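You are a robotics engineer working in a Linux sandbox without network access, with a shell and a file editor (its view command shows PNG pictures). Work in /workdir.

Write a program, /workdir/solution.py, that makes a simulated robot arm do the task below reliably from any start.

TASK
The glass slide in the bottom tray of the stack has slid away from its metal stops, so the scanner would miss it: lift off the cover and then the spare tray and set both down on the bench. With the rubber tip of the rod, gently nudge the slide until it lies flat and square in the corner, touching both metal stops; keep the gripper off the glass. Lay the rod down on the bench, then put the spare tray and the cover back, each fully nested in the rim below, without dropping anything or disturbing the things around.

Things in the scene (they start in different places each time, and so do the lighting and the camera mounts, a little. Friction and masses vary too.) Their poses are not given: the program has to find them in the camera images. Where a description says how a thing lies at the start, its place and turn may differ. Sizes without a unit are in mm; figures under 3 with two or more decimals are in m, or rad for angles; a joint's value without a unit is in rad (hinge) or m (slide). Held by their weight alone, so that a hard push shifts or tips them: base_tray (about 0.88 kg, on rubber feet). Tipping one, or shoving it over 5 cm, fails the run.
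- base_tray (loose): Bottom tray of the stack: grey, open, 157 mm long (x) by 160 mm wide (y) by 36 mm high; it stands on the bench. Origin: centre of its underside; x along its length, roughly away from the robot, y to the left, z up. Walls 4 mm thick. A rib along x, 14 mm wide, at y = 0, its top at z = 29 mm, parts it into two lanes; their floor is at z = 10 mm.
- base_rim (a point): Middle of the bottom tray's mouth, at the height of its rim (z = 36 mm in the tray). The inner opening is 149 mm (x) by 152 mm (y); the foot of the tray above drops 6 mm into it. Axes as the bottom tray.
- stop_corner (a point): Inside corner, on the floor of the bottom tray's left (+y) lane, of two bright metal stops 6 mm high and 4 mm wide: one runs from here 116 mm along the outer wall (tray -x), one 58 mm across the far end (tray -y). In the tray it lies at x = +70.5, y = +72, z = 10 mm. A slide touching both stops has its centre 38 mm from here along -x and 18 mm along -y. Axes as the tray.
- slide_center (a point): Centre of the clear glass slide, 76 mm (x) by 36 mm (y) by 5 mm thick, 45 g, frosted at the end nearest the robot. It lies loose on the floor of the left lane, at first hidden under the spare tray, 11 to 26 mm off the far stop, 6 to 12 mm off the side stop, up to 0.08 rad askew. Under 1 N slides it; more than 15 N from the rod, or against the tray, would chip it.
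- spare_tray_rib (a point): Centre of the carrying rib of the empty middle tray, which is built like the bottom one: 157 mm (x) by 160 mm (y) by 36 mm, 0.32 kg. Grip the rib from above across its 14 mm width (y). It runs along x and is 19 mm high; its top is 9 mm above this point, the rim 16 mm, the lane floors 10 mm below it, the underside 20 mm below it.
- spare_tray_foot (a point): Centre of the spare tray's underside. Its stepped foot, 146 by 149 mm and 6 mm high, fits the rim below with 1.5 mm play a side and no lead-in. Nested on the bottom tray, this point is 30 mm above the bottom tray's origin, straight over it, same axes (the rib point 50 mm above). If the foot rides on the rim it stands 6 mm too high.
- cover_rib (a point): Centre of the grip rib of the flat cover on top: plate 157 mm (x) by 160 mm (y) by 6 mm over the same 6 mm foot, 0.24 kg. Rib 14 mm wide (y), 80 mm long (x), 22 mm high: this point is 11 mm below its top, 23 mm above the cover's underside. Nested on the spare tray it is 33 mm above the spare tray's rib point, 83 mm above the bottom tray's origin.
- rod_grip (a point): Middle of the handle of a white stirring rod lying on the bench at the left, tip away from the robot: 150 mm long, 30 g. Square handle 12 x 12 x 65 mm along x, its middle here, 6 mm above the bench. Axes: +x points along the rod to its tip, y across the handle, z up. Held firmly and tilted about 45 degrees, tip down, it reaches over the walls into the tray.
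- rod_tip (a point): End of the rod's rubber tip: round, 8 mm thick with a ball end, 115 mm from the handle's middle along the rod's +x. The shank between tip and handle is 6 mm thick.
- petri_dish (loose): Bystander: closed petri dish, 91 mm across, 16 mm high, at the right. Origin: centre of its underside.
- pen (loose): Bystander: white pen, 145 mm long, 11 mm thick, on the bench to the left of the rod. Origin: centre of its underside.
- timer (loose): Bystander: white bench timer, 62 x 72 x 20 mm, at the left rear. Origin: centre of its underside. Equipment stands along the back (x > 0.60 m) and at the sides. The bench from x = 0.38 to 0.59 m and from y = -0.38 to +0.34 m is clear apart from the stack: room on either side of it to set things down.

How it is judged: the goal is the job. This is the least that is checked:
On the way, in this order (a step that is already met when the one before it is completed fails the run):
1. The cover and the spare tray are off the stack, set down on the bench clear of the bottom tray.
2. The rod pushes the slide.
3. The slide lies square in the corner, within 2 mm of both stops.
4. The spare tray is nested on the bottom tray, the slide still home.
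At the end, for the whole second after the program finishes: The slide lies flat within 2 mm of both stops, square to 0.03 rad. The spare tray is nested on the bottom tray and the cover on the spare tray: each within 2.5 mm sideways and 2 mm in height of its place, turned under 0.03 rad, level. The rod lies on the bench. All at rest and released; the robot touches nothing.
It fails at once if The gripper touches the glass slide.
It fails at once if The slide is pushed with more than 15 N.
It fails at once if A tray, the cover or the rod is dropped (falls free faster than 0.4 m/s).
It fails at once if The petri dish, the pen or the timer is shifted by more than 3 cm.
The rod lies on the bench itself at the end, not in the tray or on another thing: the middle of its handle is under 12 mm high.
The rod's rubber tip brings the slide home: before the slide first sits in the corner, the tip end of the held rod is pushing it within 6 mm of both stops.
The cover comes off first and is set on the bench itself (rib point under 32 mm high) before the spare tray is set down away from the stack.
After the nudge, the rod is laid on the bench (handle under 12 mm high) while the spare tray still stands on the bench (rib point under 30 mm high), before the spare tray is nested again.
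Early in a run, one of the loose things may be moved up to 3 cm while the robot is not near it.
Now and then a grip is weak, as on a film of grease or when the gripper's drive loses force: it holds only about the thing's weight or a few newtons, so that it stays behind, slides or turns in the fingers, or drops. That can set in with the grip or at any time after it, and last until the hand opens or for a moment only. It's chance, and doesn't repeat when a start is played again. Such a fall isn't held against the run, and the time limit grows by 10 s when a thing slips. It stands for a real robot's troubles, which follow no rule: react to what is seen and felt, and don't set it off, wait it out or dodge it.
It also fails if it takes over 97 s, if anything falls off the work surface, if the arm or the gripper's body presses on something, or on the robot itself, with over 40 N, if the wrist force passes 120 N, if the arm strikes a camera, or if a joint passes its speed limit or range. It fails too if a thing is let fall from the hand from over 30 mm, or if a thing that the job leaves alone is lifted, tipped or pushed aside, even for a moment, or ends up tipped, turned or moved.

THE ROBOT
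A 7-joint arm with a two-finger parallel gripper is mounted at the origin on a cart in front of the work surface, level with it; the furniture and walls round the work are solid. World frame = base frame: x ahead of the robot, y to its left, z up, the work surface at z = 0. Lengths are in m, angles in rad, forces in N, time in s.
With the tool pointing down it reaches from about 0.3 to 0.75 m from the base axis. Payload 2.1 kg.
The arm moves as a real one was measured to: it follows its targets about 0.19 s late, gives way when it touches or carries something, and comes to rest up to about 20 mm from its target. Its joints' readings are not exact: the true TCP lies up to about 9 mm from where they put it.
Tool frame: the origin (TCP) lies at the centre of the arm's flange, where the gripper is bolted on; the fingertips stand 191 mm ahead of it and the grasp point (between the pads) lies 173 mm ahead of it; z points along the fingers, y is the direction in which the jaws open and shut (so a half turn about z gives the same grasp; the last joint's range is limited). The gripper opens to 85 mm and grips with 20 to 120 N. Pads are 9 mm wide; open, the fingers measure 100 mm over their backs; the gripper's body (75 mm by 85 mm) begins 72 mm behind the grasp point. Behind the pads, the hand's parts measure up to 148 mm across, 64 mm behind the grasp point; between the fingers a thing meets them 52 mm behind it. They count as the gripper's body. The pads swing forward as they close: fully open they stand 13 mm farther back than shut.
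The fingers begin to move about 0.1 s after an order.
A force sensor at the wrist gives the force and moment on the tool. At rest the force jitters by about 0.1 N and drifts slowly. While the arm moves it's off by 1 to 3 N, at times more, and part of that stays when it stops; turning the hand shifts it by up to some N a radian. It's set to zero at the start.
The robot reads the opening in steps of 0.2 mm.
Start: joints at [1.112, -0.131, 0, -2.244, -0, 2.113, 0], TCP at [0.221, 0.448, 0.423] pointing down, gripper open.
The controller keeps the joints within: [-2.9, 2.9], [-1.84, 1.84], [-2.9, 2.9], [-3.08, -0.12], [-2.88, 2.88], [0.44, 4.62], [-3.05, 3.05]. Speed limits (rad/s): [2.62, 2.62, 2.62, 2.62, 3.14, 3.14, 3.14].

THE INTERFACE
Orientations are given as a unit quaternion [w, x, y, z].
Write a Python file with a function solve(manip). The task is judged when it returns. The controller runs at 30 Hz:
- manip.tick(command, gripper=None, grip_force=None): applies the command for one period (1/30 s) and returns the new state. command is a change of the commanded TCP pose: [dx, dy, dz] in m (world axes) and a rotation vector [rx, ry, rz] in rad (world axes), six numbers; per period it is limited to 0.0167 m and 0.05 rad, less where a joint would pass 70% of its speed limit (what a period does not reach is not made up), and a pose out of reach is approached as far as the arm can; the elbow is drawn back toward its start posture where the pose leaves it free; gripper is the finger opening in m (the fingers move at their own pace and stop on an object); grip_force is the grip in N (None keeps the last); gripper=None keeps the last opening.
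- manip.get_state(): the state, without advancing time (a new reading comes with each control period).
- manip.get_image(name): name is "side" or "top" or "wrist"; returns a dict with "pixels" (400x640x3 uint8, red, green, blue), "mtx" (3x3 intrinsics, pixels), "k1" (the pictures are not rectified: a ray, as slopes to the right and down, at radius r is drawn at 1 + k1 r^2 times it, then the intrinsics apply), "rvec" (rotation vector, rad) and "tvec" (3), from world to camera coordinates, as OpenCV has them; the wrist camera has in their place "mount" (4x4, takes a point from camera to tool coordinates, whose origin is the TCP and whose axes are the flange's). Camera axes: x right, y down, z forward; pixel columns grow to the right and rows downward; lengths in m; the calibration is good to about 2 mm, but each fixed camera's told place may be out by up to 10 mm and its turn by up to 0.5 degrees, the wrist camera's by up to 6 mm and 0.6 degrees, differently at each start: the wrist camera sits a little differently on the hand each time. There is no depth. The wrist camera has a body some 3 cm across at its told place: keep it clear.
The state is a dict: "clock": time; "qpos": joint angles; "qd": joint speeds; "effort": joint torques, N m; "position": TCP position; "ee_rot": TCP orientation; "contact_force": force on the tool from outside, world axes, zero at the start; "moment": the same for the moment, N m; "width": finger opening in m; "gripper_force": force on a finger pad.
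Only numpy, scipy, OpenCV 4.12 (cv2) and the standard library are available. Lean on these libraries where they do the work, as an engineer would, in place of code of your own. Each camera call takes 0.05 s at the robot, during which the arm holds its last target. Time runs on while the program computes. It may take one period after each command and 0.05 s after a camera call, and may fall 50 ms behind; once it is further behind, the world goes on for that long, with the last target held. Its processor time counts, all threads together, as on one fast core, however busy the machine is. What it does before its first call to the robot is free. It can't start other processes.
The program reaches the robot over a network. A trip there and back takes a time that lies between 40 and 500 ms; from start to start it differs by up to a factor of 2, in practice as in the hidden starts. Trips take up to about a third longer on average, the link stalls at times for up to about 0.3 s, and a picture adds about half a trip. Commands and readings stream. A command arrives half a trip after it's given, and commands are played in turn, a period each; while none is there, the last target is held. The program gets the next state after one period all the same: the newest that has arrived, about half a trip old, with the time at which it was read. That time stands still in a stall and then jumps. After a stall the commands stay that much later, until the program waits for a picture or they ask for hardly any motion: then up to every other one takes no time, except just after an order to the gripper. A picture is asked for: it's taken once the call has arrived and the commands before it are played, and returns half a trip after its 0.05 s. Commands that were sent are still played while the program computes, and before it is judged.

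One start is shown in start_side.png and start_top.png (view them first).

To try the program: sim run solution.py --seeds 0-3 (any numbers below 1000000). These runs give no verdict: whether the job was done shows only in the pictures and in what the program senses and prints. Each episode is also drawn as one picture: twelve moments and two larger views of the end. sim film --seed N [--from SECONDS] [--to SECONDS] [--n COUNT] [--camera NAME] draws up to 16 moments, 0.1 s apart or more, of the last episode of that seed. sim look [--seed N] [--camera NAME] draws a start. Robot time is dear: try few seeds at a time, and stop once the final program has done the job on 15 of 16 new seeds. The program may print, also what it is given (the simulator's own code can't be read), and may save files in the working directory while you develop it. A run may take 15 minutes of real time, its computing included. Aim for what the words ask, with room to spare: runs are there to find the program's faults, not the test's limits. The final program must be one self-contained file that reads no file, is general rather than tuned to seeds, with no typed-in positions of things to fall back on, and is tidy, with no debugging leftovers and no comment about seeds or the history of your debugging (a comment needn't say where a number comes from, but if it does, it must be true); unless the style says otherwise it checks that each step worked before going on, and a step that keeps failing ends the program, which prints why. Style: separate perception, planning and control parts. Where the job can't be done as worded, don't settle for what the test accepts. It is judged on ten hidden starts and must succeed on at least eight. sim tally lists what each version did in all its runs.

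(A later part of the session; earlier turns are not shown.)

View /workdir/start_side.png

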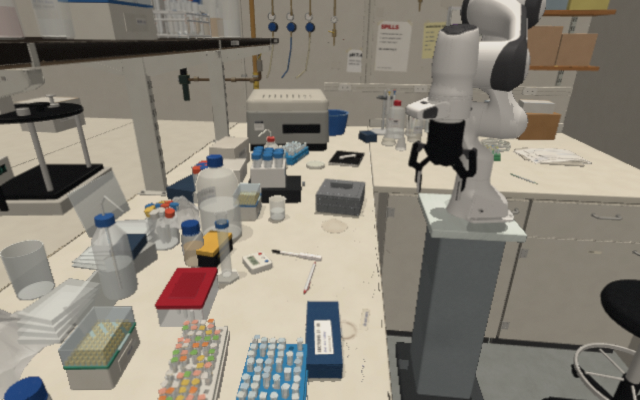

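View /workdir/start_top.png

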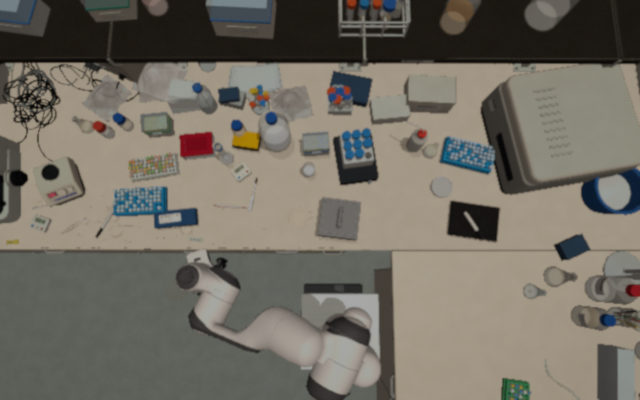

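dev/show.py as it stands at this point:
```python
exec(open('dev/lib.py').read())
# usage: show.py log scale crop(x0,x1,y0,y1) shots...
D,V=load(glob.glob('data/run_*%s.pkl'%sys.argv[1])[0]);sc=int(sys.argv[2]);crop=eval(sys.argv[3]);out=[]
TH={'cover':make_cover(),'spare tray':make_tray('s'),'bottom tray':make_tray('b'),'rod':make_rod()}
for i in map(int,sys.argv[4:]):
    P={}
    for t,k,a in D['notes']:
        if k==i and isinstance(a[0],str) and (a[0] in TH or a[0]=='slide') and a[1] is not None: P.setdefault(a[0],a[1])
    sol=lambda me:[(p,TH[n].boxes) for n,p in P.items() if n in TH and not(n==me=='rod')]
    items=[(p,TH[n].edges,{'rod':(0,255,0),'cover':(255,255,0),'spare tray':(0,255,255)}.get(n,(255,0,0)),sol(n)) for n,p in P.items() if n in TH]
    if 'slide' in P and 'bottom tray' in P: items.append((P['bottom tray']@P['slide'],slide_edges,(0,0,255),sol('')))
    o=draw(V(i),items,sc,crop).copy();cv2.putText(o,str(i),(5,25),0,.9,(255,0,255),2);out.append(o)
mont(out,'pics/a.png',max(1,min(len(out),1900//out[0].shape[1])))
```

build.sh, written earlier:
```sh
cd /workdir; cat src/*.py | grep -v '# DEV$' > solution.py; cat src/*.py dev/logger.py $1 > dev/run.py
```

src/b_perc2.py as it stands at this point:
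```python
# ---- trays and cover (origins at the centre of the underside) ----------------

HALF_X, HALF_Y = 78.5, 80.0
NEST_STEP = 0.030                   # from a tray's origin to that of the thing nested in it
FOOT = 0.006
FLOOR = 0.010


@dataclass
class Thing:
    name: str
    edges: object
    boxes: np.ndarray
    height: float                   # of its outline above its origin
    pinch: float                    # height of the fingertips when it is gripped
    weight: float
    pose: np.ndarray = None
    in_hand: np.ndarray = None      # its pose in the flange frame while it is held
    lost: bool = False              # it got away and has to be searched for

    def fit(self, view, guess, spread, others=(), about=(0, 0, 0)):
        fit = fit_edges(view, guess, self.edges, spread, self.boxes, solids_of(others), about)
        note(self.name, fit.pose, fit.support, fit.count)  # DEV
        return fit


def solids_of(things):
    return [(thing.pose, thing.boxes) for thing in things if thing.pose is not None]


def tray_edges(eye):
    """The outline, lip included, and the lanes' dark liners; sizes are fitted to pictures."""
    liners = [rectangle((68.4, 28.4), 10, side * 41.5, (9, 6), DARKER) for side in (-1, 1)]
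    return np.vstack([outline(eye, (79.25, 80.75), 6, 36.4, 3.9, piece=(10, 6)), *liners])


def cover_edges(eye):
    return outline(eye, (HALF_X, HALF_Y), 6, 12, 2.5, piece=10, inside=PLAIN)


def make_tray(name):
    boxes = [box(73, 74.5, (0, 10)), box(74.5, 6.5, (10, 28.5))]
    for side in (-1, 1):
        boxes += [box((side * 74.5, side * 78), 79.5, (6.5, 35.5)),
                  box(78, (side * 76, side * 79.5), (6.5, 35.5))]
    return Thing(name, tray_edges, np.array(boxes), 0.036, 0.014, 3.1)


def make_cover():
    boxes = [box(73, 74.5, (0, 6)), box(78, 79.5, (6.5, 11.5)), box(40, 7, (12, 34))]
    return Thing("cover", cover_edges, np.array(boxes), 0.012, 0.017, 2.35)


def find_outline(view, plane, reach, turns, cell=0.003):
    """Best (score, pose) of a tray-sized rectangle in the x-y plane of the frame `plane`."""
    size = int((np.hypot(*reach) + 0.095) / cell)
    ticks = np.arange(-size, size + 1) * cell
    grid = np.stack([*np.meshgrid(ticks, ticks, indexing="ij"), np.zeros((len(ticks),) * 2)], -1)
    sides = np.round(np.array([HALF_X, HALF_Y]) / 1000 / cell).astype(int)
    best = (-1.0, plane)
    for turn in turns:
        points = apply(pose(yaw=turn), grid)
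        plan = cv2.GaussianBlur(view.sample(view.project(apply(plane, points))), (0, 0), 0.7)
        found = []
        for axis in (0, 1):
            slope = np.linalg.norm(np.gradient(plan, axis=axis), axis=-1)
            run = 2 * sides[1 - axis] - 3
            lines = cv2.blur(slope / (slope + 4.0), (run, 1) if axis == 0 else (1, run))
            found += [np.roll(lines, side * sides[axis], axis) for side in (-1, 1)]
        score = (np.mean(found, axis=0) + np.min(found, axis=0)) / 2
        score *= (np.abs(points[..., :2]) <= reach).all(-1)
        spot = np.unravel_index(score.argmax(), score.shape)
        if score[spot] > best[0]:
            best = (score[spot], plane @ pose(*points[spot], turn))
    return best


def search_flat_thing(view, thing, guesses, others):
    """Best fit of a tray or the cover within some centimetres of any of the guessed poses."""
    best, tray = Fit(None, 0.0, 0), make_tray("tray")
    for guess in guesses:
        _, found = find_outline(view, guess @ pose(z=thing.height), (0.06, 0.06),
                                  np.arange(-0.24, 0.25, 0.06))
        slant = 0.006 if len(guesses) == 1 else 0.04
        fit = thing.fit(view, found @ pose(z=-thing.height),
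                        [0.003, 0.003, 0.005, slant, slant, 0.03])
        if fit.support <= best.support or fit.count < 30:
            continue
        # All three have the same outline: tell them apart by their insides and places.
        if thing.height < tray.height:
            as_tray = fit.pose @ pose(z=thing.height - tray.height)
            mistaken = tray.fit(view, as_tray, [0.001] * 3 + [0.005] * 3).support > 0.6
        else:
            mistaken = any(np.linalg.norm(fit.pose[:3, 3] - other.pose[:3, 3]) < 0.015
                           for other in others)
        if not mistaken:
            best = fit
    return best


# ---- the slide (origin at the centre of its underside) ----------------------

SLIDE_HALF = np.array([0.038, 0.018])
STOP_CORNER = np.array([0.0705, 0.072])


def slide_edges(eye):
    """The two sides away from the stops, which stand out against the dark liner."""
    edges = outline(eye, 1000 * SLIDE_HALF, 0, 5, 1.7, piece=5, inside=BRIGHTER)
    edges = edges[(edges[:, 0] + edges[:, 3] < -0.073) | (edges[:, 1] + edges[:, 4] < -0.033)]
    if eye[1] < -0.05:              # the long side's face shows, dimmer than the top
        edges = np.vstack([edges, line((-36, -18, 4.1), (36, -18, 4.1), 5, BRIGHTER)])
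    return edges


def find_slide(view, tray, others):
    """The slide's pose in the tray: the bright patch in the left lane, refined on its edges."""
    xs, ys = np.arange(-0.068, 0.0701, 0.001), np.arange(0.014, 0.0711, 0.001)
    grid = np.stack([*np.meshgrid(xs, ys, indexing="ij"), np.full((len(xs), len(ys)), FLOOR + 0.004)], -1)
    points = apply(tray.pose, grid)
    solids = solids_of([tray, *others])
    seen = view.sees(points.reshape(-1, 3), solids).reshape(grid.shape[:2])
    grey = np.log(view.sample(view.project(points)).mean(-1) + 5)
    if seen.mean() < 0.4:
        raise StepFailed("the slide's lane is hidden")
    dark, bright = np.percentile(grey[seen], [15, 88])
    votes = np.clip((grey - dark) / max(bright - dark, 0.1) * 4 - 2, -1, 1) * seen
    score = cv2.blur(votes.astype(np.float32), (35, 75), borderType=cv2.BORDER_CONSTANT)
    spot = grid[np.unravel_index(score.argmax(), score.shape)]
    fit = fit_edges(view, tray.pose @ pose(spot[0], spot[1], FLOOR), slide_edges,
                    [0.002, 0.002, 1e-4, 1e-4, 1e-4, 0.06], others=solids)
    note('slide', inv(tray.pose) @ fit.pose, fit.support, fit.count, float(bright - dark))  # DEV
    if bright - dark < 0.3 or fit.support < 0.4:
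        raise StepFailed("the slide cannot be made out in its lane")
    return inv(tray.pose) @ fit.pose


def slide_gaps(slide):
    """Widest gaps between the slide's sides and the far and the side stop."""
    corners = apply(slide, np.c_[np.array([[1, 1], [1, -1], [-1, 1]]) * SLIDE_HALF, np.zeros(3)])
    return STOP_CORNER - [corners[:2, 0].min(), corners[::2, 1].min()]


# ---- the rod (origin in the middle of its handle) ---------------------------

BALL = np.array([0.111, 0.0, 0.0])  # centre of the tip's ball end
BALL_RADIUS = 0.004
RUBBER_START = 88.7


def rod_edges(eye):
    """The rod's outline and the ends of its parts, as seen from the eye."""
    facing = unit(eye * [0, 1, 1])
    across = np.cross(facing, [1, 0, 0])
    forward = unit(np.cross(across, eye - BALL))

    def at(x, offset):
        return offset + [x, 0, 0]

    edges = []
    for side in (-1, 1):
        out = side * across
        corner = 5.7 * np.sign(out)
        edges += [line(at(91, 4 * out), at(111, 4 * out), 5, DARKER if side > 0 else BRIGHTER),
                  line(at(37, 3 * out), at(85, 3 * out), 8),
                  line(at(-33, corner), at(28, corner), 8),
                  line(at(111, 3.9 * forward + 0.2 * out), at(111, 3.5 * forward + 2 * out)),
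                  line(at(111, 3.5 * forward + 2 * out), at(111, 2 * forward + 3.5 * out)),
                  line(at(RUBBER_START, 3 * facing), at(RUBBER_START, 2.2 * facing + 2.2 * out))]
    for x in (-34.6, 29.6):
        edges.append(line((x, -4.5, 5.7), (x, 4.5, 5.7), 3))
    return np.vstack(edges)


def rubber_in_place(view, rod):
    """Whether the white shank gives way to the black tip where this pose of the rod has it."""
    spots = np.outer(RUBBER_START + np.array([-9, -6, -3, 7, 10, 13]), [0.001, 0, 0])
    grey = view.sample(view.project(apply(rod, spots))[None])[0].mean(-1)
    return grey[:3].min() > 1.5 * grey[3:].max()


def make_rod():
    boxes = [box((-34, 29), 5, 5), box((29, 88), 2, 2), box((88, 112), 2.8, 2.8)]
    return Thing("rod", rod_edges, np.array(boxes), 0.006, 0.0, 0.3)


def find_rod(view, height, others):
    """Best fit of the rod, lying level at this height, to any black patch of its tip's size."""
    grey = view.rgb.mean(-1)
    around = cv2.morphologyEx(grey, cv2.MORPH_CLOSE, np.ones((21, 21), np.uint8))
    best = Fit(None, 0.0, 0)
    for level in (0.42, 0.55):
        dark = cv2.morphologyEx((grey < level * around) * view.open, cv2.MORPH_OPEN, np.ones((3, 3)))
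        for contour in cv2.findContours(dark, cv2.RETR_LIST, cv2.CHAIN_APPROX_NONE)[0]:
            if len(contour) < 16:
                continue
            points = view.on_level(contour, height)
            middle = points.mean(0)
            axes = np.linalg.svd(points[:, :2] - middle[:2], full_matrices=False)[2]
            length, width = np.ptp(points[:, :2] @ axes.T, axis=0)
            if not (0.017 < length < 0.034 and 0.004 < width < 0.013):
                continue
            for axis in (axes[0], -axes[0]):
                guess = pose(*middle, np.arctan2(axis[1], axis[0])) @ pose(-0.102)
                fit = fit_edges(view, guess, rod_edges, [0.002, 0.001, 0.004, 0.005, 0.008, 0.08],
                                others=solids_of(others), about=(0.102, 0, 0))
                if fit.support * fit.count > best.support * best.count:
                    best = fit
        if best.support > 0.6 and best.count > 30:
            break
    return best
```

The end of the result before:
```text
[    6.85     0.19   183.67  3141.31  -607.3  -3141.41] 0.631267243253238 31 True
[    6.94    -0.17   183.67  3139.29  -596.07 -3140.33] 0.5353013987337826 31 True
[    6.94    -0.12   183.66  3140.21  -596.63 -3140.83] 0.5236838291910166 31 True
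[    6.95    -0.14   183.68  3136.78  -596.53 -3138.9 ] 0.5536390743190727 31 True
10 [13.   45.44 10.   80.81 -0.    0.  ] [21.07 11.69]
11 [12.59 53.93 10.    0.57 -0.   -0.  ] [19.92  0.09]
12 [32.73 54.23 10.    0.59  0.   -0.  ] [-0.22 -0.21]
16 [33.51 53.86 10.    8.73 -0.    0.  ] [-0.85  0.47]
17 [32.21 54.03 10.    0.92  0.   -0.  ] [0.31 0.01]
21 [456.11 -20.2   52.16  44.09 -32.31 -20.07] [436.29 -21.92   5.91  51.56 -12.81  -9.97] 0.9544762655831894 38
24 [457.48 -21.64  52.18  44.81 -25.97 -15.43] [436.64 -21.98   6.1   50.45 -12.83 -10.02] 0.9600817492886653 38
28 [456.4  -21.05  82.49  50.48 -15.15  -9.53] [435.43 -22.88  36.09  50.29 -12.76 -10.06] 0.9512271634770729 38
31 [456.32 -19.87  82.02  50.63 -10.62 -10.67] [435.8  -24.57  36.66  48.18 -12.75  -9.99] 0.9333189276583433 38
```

```bash
cd /workdir; sed -i 's/DARKER if side > 0 else BRIGHTER/BRIGHTER if side > 0 else DARKER/' src/b_perc2.py; sh dev/build.sh; cat > dev/par.sh <<'E'
# par.sh program seeds...
p=$1; shift; mkdir -p /workdir/out; cd /workdir
printf '%s\n' "$@" | xargs -P 4 -I{} sh -c "sim run $p --seeds {} > out/{}.txt 2>&1"
for s in "$@"; do grep -E "^seed.*ran|peaks|trouble|Stopped|rides|while putting|Error|error|LOG|fail" out/$s.txt; done
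E
time sh dev/par.sh dev/run.py 4 5 8 11
```

```text
seed 4: ran (58.83 s, 0.29 s of it while the program computed)
  peaks (forces smoothed over 0.04 s; joint_speed as a share of its limit): {'wrist_N': 9.72, 'joint_speed': 0.57}
    LOG /workdir/data/run_221089_7287.pkl
seed 5: ran (78.4 s, 0.66 s of it while the program computed)
  peaks (forces smoothed over 0.04 s; joint_speed as a share of its limit): {'wrist_N': 6.72, 'joint_speed': 0.56}
      5.5 s  trouble while trying to set the cover aside: it is sliding in the fingers
     58.6 s  trouble while trying to nest the spare tray: it does not lie level in its place
    LOG /workdir/data/run_221124_8537.pkl
seed 8: ran (62.73 s, 0.33 s of it while the program computed)
  peaks (forces smoothed over 0.04 s; joint_speed as a share of its limit): {'wrist_N': 10.98, 'joint_speed': 0.57}
    LOG /workdir/data/run_221100_3245.pkl
seed 11: ran (63.44 s, 0.34 s of it while the program computed)
  peaks (forces smoothed over 0.04 s; joint_speed as a share of its limit): {'wrist_N': 8.92, 'joint_speed': 0.56}
    LOG /workdir/data/run_221094_533.pkl

real	3m1.899s
user	0m0.216s
sys	0m0.073s
```

```bash
cd /workdir; cut -c1-170 out/5.txt; for s in 4 8 11; do grep -E "top|nest|resting|floor|pushed|gaps|done|press|#.. rod|#. rod" out/$s.txt | cut -c1-150; done
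```

```text
seed 5: ran (78.4 s, 0.66 s of it while the program computed)
  peaks (forces smoothed over 0.04 s; joint_speed as a share of its limit): {'wrist_N': 6.72, 'joint_speed': 0.56}
  printed:
    0.5 #1 top 0.766 [486.4  12.2  72.   80.    0.    0. ] [487.  365.5   5.3 243.9  -0.5   0.4] 0.749
      0.5 s  done: find the stack
    2.8 #2 cover [500.9   5.4  66.   86.2   0.6  -3. ] 0.821 52
    2.8 #2 tray [500.2   5.   40.8  87.3  -6.6  -2.3] 0.463 185
    4.1 #2 settle [ 0.23  0.34  1.08  1.22  3.54 -1.96] [ 0.23  0.34  1.08  1.22  3.54 -1.96] 0.0 trim [-0.05 -0.37 -0.14 -0.32  0.3   1.77]
    4.7 #2 grip 9.815 79.823 [-0.2  -0.53 -0.33 -1.54  0.1  -3.25]
    5.5 #3 cover [501.    5.2  87.2  88.4  -6.8  -3.7] 0.764 36
    5.5 #3 cover [501.1   5.2  87.3  88.6  -9.7  -4.1] 0.761 36
    5.5 #3 cover [501.    5.2  87.2  88.3  -6.4  -4. ] 0.774 36
    5.5 #3 cover [513.7   6.4  87.5  91.6 -14.3  -3.5] 0.877 36
    5.5 #3 in hand [  11.2    0.4  207.4    0.6   11.  3140.1] change [ 11.18   0.21   0.38   2.62 -11.24   0.05]
      5.5 s  trouble while trying to set the cover aside: it is sliding in the fingers
    8.1 #4 cover [505.8 -19.    2.9  84.1  -8.2 -30.6] 0.613 62
    8.1 #4 tray [506.  -19.5 -22.2  83.6  -6.9 -30.6] 0.287 196
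    8.1 #4 cover [499.9   1.9  67.   83.4  -2.4 -23. ] 0.836 62
    8.1 #4 tray [500.2   1.1  41.1  82.7  -2.3 -23.6] 0.53 196
    9.7 #4 settle [-0.07  0.47  1.67  2.3   5.09 -0.48] [-0.07  0.47  1.67  2.3   5.09 -0.48] 0.0 trim [-0.06 -0.16 -0.91 -0.27 -0.24  0.33]
    10.3 #4 grip 9.815 79.86 [-0.18 -2.64  0.22 -2.85  1.33  0.85]
    11.2 #5 cover [502.3   5.4  85.2  86.4 -10.  -20.1] 0.83 36
    11.2 #5 in hand [   0.6   -0.4  208.4   -3.3    1.9 3141.1] change [ 0.99  3.   -1.02  2.38 -3.42  2.25]
    13.2 #5 press [-1.5  -0.22 -3.45 -0.13  5.65 -0.24] [-0.51 -0.4   3.37]
    13.8 #6 cover [485.6 199.6   5.8  86.2 -12.5  -0.1] 0.758 37
    13.8 #6 resting [  0.52  -0.47  -0.26   0.04 -12.48  -0.07]
     13.8 s  done: set the cover aside
    15.6 #7 spare tray [500.    2.1  36.7  85.6  -7.2  -6.2] 0.949 193
    17.0 #7 settle [ 0.73 -0.41  1.84  1.63  2.33  0.24] [ 0.72 -0.39  1.8   1.64  2.38  0.19] 0.067 trim [ 0.23  0.22 -1.05 -0.2   1.17  0.05]
    17.6 #7 grip 9.362 81.72 [-0.4  -2.93 -0.07 -1.97  0.55 -2.11]
    18.4 #8 spare tray [500.6   5.5  54.3  89.6 -11.3  -8.2] 0.979 115
    18.4 #8 in hand [  -0.8    0.1  205.2   -0.8    2.9 3138.2] change [-0.26  2.87 -0.65  2.93 -3.67 -1.5 ]
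    20.4 #8 press [-3.02  0.29 -3.    1.72  3.57 -2.28] [-0.57  0.71  5.93]
    21.0 #9 spare tray [ 488.2 -200.3    5.9   91.1  -10.4  -13. ] 0.96 126
    21.0 #9 resting [  3.17  -0.59  -0.8    5.55 -10.41 -12.96]
     21.0 s  done: set the spare tray aside
    24.7 #10 rod [442.5 370.9  10.6 260.9  -1.3   1. ] 0.844 41
    25.5 #11 rod [441.6 372.7  13.6 249.5   0.8   0.3] 0.891 48
    26.9 #11 settle [-0.21  0.34  0.72 -0.23 -3.07 -0.68] [-0.21  0.34  0.72 -0.23 -3.07 -0.68] 0.0 trim [ 0.31  1.    0.22  4.87 -5.56 -0.5 ]
    27.4 #11 grip 5.134 100.59 [-0.05 -0.77  0.02 -1.4  -0.32  0.  ]
    28.4 #12 rod [440.2 371.   63.9 251.8  -0.7  -0.1] 0.825 31
    28.4 #12 in hand [    6.2    -0.9   184.1  3135.3  -597.  -3139.4] change [-0.48 -0.19 -0.19  5.21 -2.99  0.04] True
    31.0 #13 rod [  457.5    73.9   170.7 -1480.4  1115.1     6.3] 0.762 31
    31.0 #13 in hand [   5.8   -0.4  184.1 3140.  -598.1 3141.1] change [ 0.32  0.49  0.13 -3.88  1.1   0.  ] True
    31.0 #13 bottom tray [499.4   4.2   5.7  86.3 -12.9 -12.8] 0.93 96
    31.0 #13 slide [ 6.8 47.4 10.  56.5 -0.  -0. ] 0.808 31 1.596
    31.0 #13 gaps [26.77  8.8 ] ball [-34.69  23.41  66.05]
    33.0 #13 settle [-0.95 -0.51  2.23 -0.42 -0.85  0.61] [-0.95 -0.97 -0.3  -2.73  1.51 -0.6 ] 0.692 trim [-0.16 -0.14  1.02 -5.1  -6.62 -1.52]
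    33.9 #13 floor 0.419 1.229
    34.8 #13 settle [-0.52 -0.08 -0.91 -1.5   1.24 -0.14] [-0.22  0.22 -0.76 -1.08  0.51 -0.33] 0.217 trim [-0.32 -0.01  0.69 -6.21 -5.64 -1.41]
    36.1 #13 pushed [-0.62  2.67  0.42  4.01  1.73  0.72] [-0.07 -0.27  0.66]
    37.0 #14 rod [  499.3    82.1   120.3 -1463.7  1088.4    24.6] 0.741 32
    37.0 #14 in hand [   5.4   -0.3  184.4 3140.3 -598.3 3140.9] change [ 0.47  0.1  -0.01 -0.26  0.14 -0.04] True
    37.0 #14 bottom tray [499.5   3.2   5.7  86.1 -11.9 -13.2] 0.933 102
    37.0 #14 slide [ 7.4 53.9 10.  -0.4  0.  -0. ] 0.921 29 1.614
    37.0 #14 gaps [25.1   0.11] ball [ 7.87 26.93 16.56]
    38.9 #14 settle [ 1.33  1.51 -0.34  2.53 -0.39 -0.14] [ 0.72  0.49 -0.27  2.86  0.27 -2.15] 0.192 trim [ 0.98  0.62  0.32 -4.78 -6.05 -1.11]
    41.4 #14 pushed [ 2.13 -0.19  0.32 -0.56 -5.64  0.11] [-1.03  0.3   0.82]
    42.3 #15 rod [  473.4   100.8   119.6 -1462.4  1084.8    25.7] 0.651 32
    42.3 #15 in hand [   5.5   -0.4  184.5 3139.6 -597.7 3141.3] change [ 0.03 -0.1  -0.07  0.59 -0.58 -0.01] True
    42.3 #15 bottom tray [500.1   3.8   6.3  85.9 -14.4 -12.5] 0.922 95
    42.3 #15 slide [32.8 53.9 10.   3.2 -0.  -0. ] 0.785 34 1.671
    42.3 #15 gaps [-0.23  0.26] ball [-16.95  46.99  16.02]
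    45.3 #16 rod [440.9 371.2  31.7 255.8   5.2  -5.1] 0.819 31
    45.3 #16 in hand [    6.2    -0.9   184.2  3135.3  -596.5 -3139.4] change [-0.76 -0.52 -0.23  3.55 -1.18  0.04] True
    46.5 #16 press [-1.32  1.02 -2.53  5.96  2.71 -1.28] [-0.32  0.31  1.63]
     46.8 s  done: nudge the slide home and lay the rod down
    50.6 #17 spare tray [ 487.9 -202.3    6.4   89.7   -8.3  -11.8] 0.948 193
    52.0 #17 settle [-0.51  0.34  0.22  2.91  4.48 -0.34] [-0.51  0.34  0.22  2.91  4.48 -0.34] 0.0 trim [ 0.4  -0.36  0.09 -2.37 -1.16  0.79]
    52.5 #17 grip 9.362 82.171 [-1.02 -0.28 -0.54 -0.72  1.57 -1.64]
    53.5 #18 spare tray [ 489.8 -202.7   56.7   92.4   -9.4  -14.1] 0.971 115
    53.5 #18 in hand [  -1.1   -0.1  205.8    0.7   -2.9 3139.4] change [ 0.01  0.27 -0.73  0.97  1.22 -1.64]
    55.1 #19 spare tray [517.4   5.1  52.8  87.8  -7.4  -9.7] 0.966 115
    55.1 #19 in hand [  -1.1    0.   205.8    0.7   -3.1 3138.9] change [ 0.02 -0.05 -0.03 -0.05  0.27 -0.42]
    55.1 #19 bottom tray [500.5   0.6   7.9  86.8  -7.6  -6.3] 0.902 32
    56.9 #19 settle [1.05 0.96 2.1  2.19 1.1  0.85] [-0.31  0.01 -0.05 -0.73  0.03  0.3 ] 1.025 trim [-0.22 -0.29  1.39  0.37  0.45  0.36]
    57.9 #19 press [-0.53  0.03 -5.9   0.33  2.49  0.36] [-2.51  0.26  6.43]
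    57.9 #19 nest 2.891 [-0.37  0.61 -0.07]
    58.6 #20 spare tray [500.7   0.2  39.2  82.7 -14.6 -47.6] 0.941 127
    58.6 #20 resting [  0.46  -0.61   1.31  -4.13  -6.94 -41.33]
     58.6 s  trouble while trying to nest the spare tray: it does not lie level in its place
    59.9 #21 spare tray [498.1  -1.    8.1  80.6 -73.9 -68.8] 0.571 196
    59.9 #21 spare tray [501.5  -4.6  39.7  77.  -12.9 -49.5] 0.934 196
    61.5 #21 settle [ 1.02  0.04  0.49 -1.42  3.42 -1.16] [ 1.02  0.04  0.49 -1.42  3.42 -1.16] 0.0 trim [-0.14 -0.1   0.1   0.46  0.19 -0.07]
    62.2 #21 grip 9.362 81.822 [ 0.05 -0.79 -1.07  0.28  1.05 -2.75]
    63.0 #22 spare tray [502.3  -3.9  56.8  80.9   2.2   0.4] 0.914 115
    63.0 #22 in hand [  -0.1    0.   206.    -2.7   -4.  3139.8] change [-0.05  0.73 -0.38  5.39  2.81 -2.17]
    63.9 #23 spare tray [517.7   2.6  52.8  88.6  -9.   -7.3] 0.97 115
    63.9 #23 in hand [  -0.2    0.   206.    -2.7   -3.1 3138.9] change [-0.08  0.03 -0.01  0.05 -0.82 -0.85]
    63.9 #23 bottom tray [500.    4.8   6.4  87.6  -7.7  -6.2] 0.971 32
    65.2 #23 settle [ 1.69  0.53  1.35  0.4   0.11 -0.23] [ 0.28 -0.35 -0.07  0.42  0.69 -0.5 ] 0.475 trim [ 0.13  0.27  1.4  -0.31  0.55 -0.92]
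    66.2 #23 press [-0.17 -0.19 -2.8  -0.05  2.9   0.52] [-0.38  0.25  1.18]
    66.2 #23 nest -0.209 [-0.05  0.12 -0.01]
    66.8 #24 spare tray [499.9   5.   36.2  87.7 -13.3 -10.4] 0.974 126
    66.8 #24 resting [ 0.16  0.11 -0.2   0.1  -5.65 -4.21]
     66.8 s  done: nest the spare tray
    68.4 #25 cover [487.1 196.5   5.9  82.2 -13.1  -3.2] 0.897 56
    69.7 #25 settle [ 0.74  0.58 -1.56 -0.98  3.54  0.28] [ 0.74  0.58 -1.56 -0.98  3.54  0.28] 0.0 trim [-0.07  0.05  0.98  0.59  1.42 -1.23]
    70.3 #25 grip 9.513 81.024 [ 0.09 -1.35 -2.35 -0.71  0.61  0.04]
    71.5 #26 cover [488.7 198.3  89.4  80.4 -16.4  -2.5] 0.767 38
    71.5 #26 cover [488.7 198.3  89.4  80.3 -15.8  -0.3] 0.766 38
    71.5 #26 cover [487.4 198.2  89.3  80.1 -13.4  -0.4] 0.736 38
    71.5 #26 cover [487.4 198.1  89.4  80.1 -18.4  -0.3] 0.748 38
    71.5 #26 cover [482.6 195.1  90.7  78.  263.3  -7.9] 0.377 33
    71.5 #26 cover [ 488.3  196.7   92.5   82.  -296.7   -4.5] 0.292 38
    71.5 #26 in hand [    0.4     0.2   210.3     0.6    -0.6 -3141.3] change [ 0.45  1.19 -0.46 -0.65 -0.05  0.93]
    72.9 #27 cover [516.4   5.5  84.5  87.3  -5.8  -4.9] 0.848 38
    72.9 #27 in hand [   -0.8     0.2   210.1     0.4    -1.6 -3141.3] change [-1.16 -0.01  0.18  0.22  1.   -0.01]
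    72.9 #27 spare tray [500.1   3.7  36.5  85.7  -7.5  -6.3] 0.952 32
    74.3 #27 settle [ 1.12 -0.54  1.45 -0.39  1.16  0.96] [ 0.06 -0.41 -0.12  0.18 -0.15 -0.89] 0.567 trim [ 0.1  -0.23 -0.21 -0.54  3.1  -0.52]
    75.3 #27 press [-0.47  0.27 -2.67  0.38  2.28  0.18] [-0.61  0.07  0.96]
    75.3 #27 nest -0.337 [-0.04  0.08  0.01]
    76.2 #28 cover [500.9   3.5  66.3  86.   -9.2  -6.3] 0.788 37
    76.2 #28 resting [ 1.02 -0.37 -0.25  0.23 -1.7   0.01]
     76.2 s  done: nest the cover
    LOG /workdir/data/run_221124_8537.pkl
seed 5 drawn, picture: /workdir/pics/film_7_5.png
1 run
    0.3 #1 top 0.849 [ 453.3    9.4   72.  -160.     0.     0. ] [487.5 427.6   4.8 168.2   2.3   0.7] 0.804
      0.3 s  done: find the stack
    7.2 #3 press [-0.54  0.26 -3.53  0.14  3.16  0.51] [-0.56 -0.5   2.41]
    7.7 #4 resting [  2.55  -0.18  -0.62   2.61 -15.59   1.29]
      7.7 s  done: set the cover aside
    13.5 #6 press [-3.24  0.13 -3.71 -0.97  5.58  1.99] [-2.2   1.21  8.27]
    14.1 #7 resting [  3.48  -0.21  -0.29   0.56 -14.76 -11.26]
     14.1 s  done: set the spare tray aside
    17.9 #8 rod [484.4 408.7  13.7 188.1  -1.8  -1.6] 0.846 44
    20.5 #9 rod [482.1 407.6  64.8 187.8  -1.9  -2. ] 0.836 31
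    22.9 #10 rod [  445.6    74.3   171.3 -1687.7  1105.3    18.5] 0.605 31
    22.9 #10 gaps [19.08  8.09] ball [-37.65  19.86  67.27]
    25.3 #10 floor 0.854 1.157
    27.3 #10 pushed [-0.    2.76  0.02  2.54  1.58  0.95] [-0.54 -0.79  0.75]
    28.0 #11 rod [  496.2    74.8   121.9 -1672.   1083.8    34.9] 0.662 31
    28.0 #11 gaps [19.14  0.16] ball [12.81 25.97 18.62]
    31.6 #11 pushed [ 2.38 -1.51  0.07 -2.83 -5.63 -0.79] [-1.13  0.21  0.97]
    32.4 #12 rod [  469.4    98.3   120.1 -1661.9  1086.9    43.6] 0.49 31
    32.4 #12 gaps [-0.32  0.18] ball [-16.92  44.9   16.84]
    35.4 #13 rod [484.2 407.6  31.5 191.8  18.9  -7.6] 0.885 31
    36.3 #13 press [-0.87  0.55 -3.28  5.49  2.72 -0.84] [0.09 0.17 1.3 ]
     36.6 s  done: nudge the slide home and lay the rod down
    47.0 #16 press [-0.25 -0.09 -2.89 -0.16  2.61 -0.36] [-0.67  0.1   1.99]
    47.0 #16 nest -0.115 [-0.06  0.27 -0.03]
    47.6 #17 resting [-0.16  0.07  0.06  0.42  0.19 -1.11]
     47.6 s  done: nest the spare tray
    55.5 #20 press [-0.17  0.12 -2.68 -0.05  1.58  1.36] [-0.37 -0.21  2.29]
    55.5 #20 nest -0.328 [-0.04  0.16  0.  ]
    56.0 #21 resting [-1.37 -0.18 -0.3  -0.02  0.67  1.3 ]
     56.0 s  done: nest the cover
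    0.4 #1 top 0.609 [421. 100.  72.   0.   0.   0.] [489.4 387.3   4.3 155.2   4.7   0. ] 0.817
      0.4 s  done: find the stack
    7.5 #3 press [-2.49  0.59 -4.05  0.4   5.11 -1.5 ] [ 0.7  -0.43  6.66]
    8.1 #4 resting [ 3.97 -1.12  0.32  2.26 -5.09 -1.24]
      8.1 s  done: set the cover aside
    14.9 #6 press [-4.08  0.33 -3.29  0.94  5.28  1.26] [0.01 1.12 4.05]
    15.5 #7 resting [  3.9   -0.98  -0.71  -0.7  -13.79  -7.32]
     15.5 s  done: set the spare tray aside
    19.2 #8 rod [482.1 386.8  14.9 143.3  -4.3   0.3] 0.86 48
    22.2 #9 rod [480.5 385.6  65.7 140.8   0.7  -0.3] 0.8 31
    24.5 #10 rod [  382.5   164.2   170.3 -1433.3  1116.8    30.4] 0.819 32
    24.5 #10 gaps [22.82 11.36] ball [-35.22  21.06  65.08]
    27.1 #10 floor -0.125 1.691
    29.6 #10 pushed [-0.07  2.41  0.19  2.44  0.81  0.14] [-0.03 -0.8   0.08]
    30.5 #11 rod [  426.    176.8   120.3 -1427.8  1087.6    28.7] 0.762 32
    30.5 #11 gaps [22.71  0.11] ball [ 9.31 26.16 16.18]
    34.5 #11 pushed [ 2.27 -0.57  0.86 -0.74 -5.83 -1.23] [-1.21 -0.13  0.42]
    35.2 #12 rod [  398.    194.1   119.7 -1430.   1089.     23.4] 0.7 32
    35.2 #12 gaps [-0.37  0.28] ball [-17.17  45.94  15.67]
    37.9 #13 rod [481.9 386.2  33.3 142.6   8.   -6. ] 0.768 32
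    38.9 #13 press [-0.6  -0.6  -3.18  3.09  2.92 -2.75] [ 0.36 -0.14  0.94]
     39.2 s  done: nudge the slide home and lay the rod down
    49.2 #16 press [-0.68 -0.29 -2.85 -1.12  3.13 -0.91] [-0.2  -0.11  1.19]
    49.2 #16 nest -0.161 [ 0.01  0.1  -0.  ]
    50.2 #17 resting [ 0.61  0.16 -0.13  1.44  0.27  1.6 ]
     50.2 s  done: nest the spare tray
    59.3 #20 press [-0.65  0.14 -2.82 -0.6   2.88  1.15] [-0.33 -0.05  2.7 ]
    59.3 #20 nest -0.189 [-0.09  0.19 -0.01]
    59.9 #21 resting [ 0.11 -0.1  -0.22  1.06 -1.04 -1.22]
     59.9 s  done: nest the cover
    0.4 #1 top 0.753 [ 412.8  -40.8   72.  -160.     0.     0. ] [450.3 368.7   5.  241.1   2.7  -0.2] 0.822
      0.4 s  done: find the stack
    7.5 #3 press [-1.65  0.23 -3.77 -0.94  5.34 -0.57] [ 0.45 -0.35  2.6 ]
    8.1 #4 resting [  2.38   0.01  -0.11   0.88 -16.64   0.97]
      8.1 s  done: set the cover aside
    14.3 #6 press [-5.54  2.54 -3.83  2.83  5.91  1.35] [0.42 0.43 5.03]
    15.0 #7 resting [  5.5   -1.88  -0.22   2.76 -10.15  -8.74]
     15.0 s  done: set the spare tray aside
    19.0 #8 rod [425.6 386.5  10.1 249.6  -5.1   1.4] 0.767 48
    19.7 #9 rod [425.8 388.8  11.8 238.8  -0.9   0.4] 0.746 48
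    22.5 #10 rod [423.6 387.7  63.2 238.6  -5.3  -1.8] 0.83 31
    25.2 #11 rod [  408.8    35.    172.4 -1701.4  1110.5    25. ] 0.717 31
    25.2 #11 gaps [15.7  11.81] ball [-36.07  23.86  68.33]
    27.9 #11 floor -0.43 1.447
    30.9 #11 pushed [-0.39  3.23 -0.03  4.39  0.77  1.3 ] [-0.5  -0.91  0.86]
    31.7 #12 rod [  464.2    30.1   118.6 -1697.3  1092.1    27.9] 0.767 31
    31.7 #12 gaps [15.73 -0.01] ball [19.16 27.37 14.5 ]
    35.3 #12 pushed [ 2.06 -1.18  0.85 -2.41 -6.15 -0.89] [-1.26  0.09  0.68]
    36.2 #13 rod [  432.1    54.6   119.1 -1693.9  1091.     30.8] 0.67 31
    36.2 #13 gaps [-1.24 -0.07] ball [-16.85  45.28  15.5 ]
    39.2 #14 rod [424.9 387.5  30.1 243.3   5.2  -4.2] 0.821 31
    40.3 #14 press [-1.17  0.26 -3.1   3.8   0.86 -2.49] [-0.6  -0.47  1.34]
     40.7 s  done: nudge the slide home and lay the rod down
    51.6 #17 press [-0.76  0.23 -2.96  0.31  2.89  0.25] [-0.65 -0.23  2.15]
    51.6 #17 nest -0.054 [0.03 0.16 0.01]
    52.2 #18 resting [-0.55 -0.16 -0.05  0.94 -2.23 -0.35]
     52.2 s  done: nest the spare tray
    60.6 #21 press [-0.34  0.23 -2.61  1.24  2.12  1.09] [-0.35  0.28  2.21]
    60.6 #21 nest -0.393 [-0.09  0.11 -0.02]
    61.2 #22 resting [ 0.82 -0.37 -0.28 -0.89 -1.41 -2.56]
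     61.2 s  done: nest the cover
```

```bash
cd /workdir; python3 dev/show.py 8537 4 70,470,50,190 19 23 3 26 27
```

View /workdir/pics/a.png

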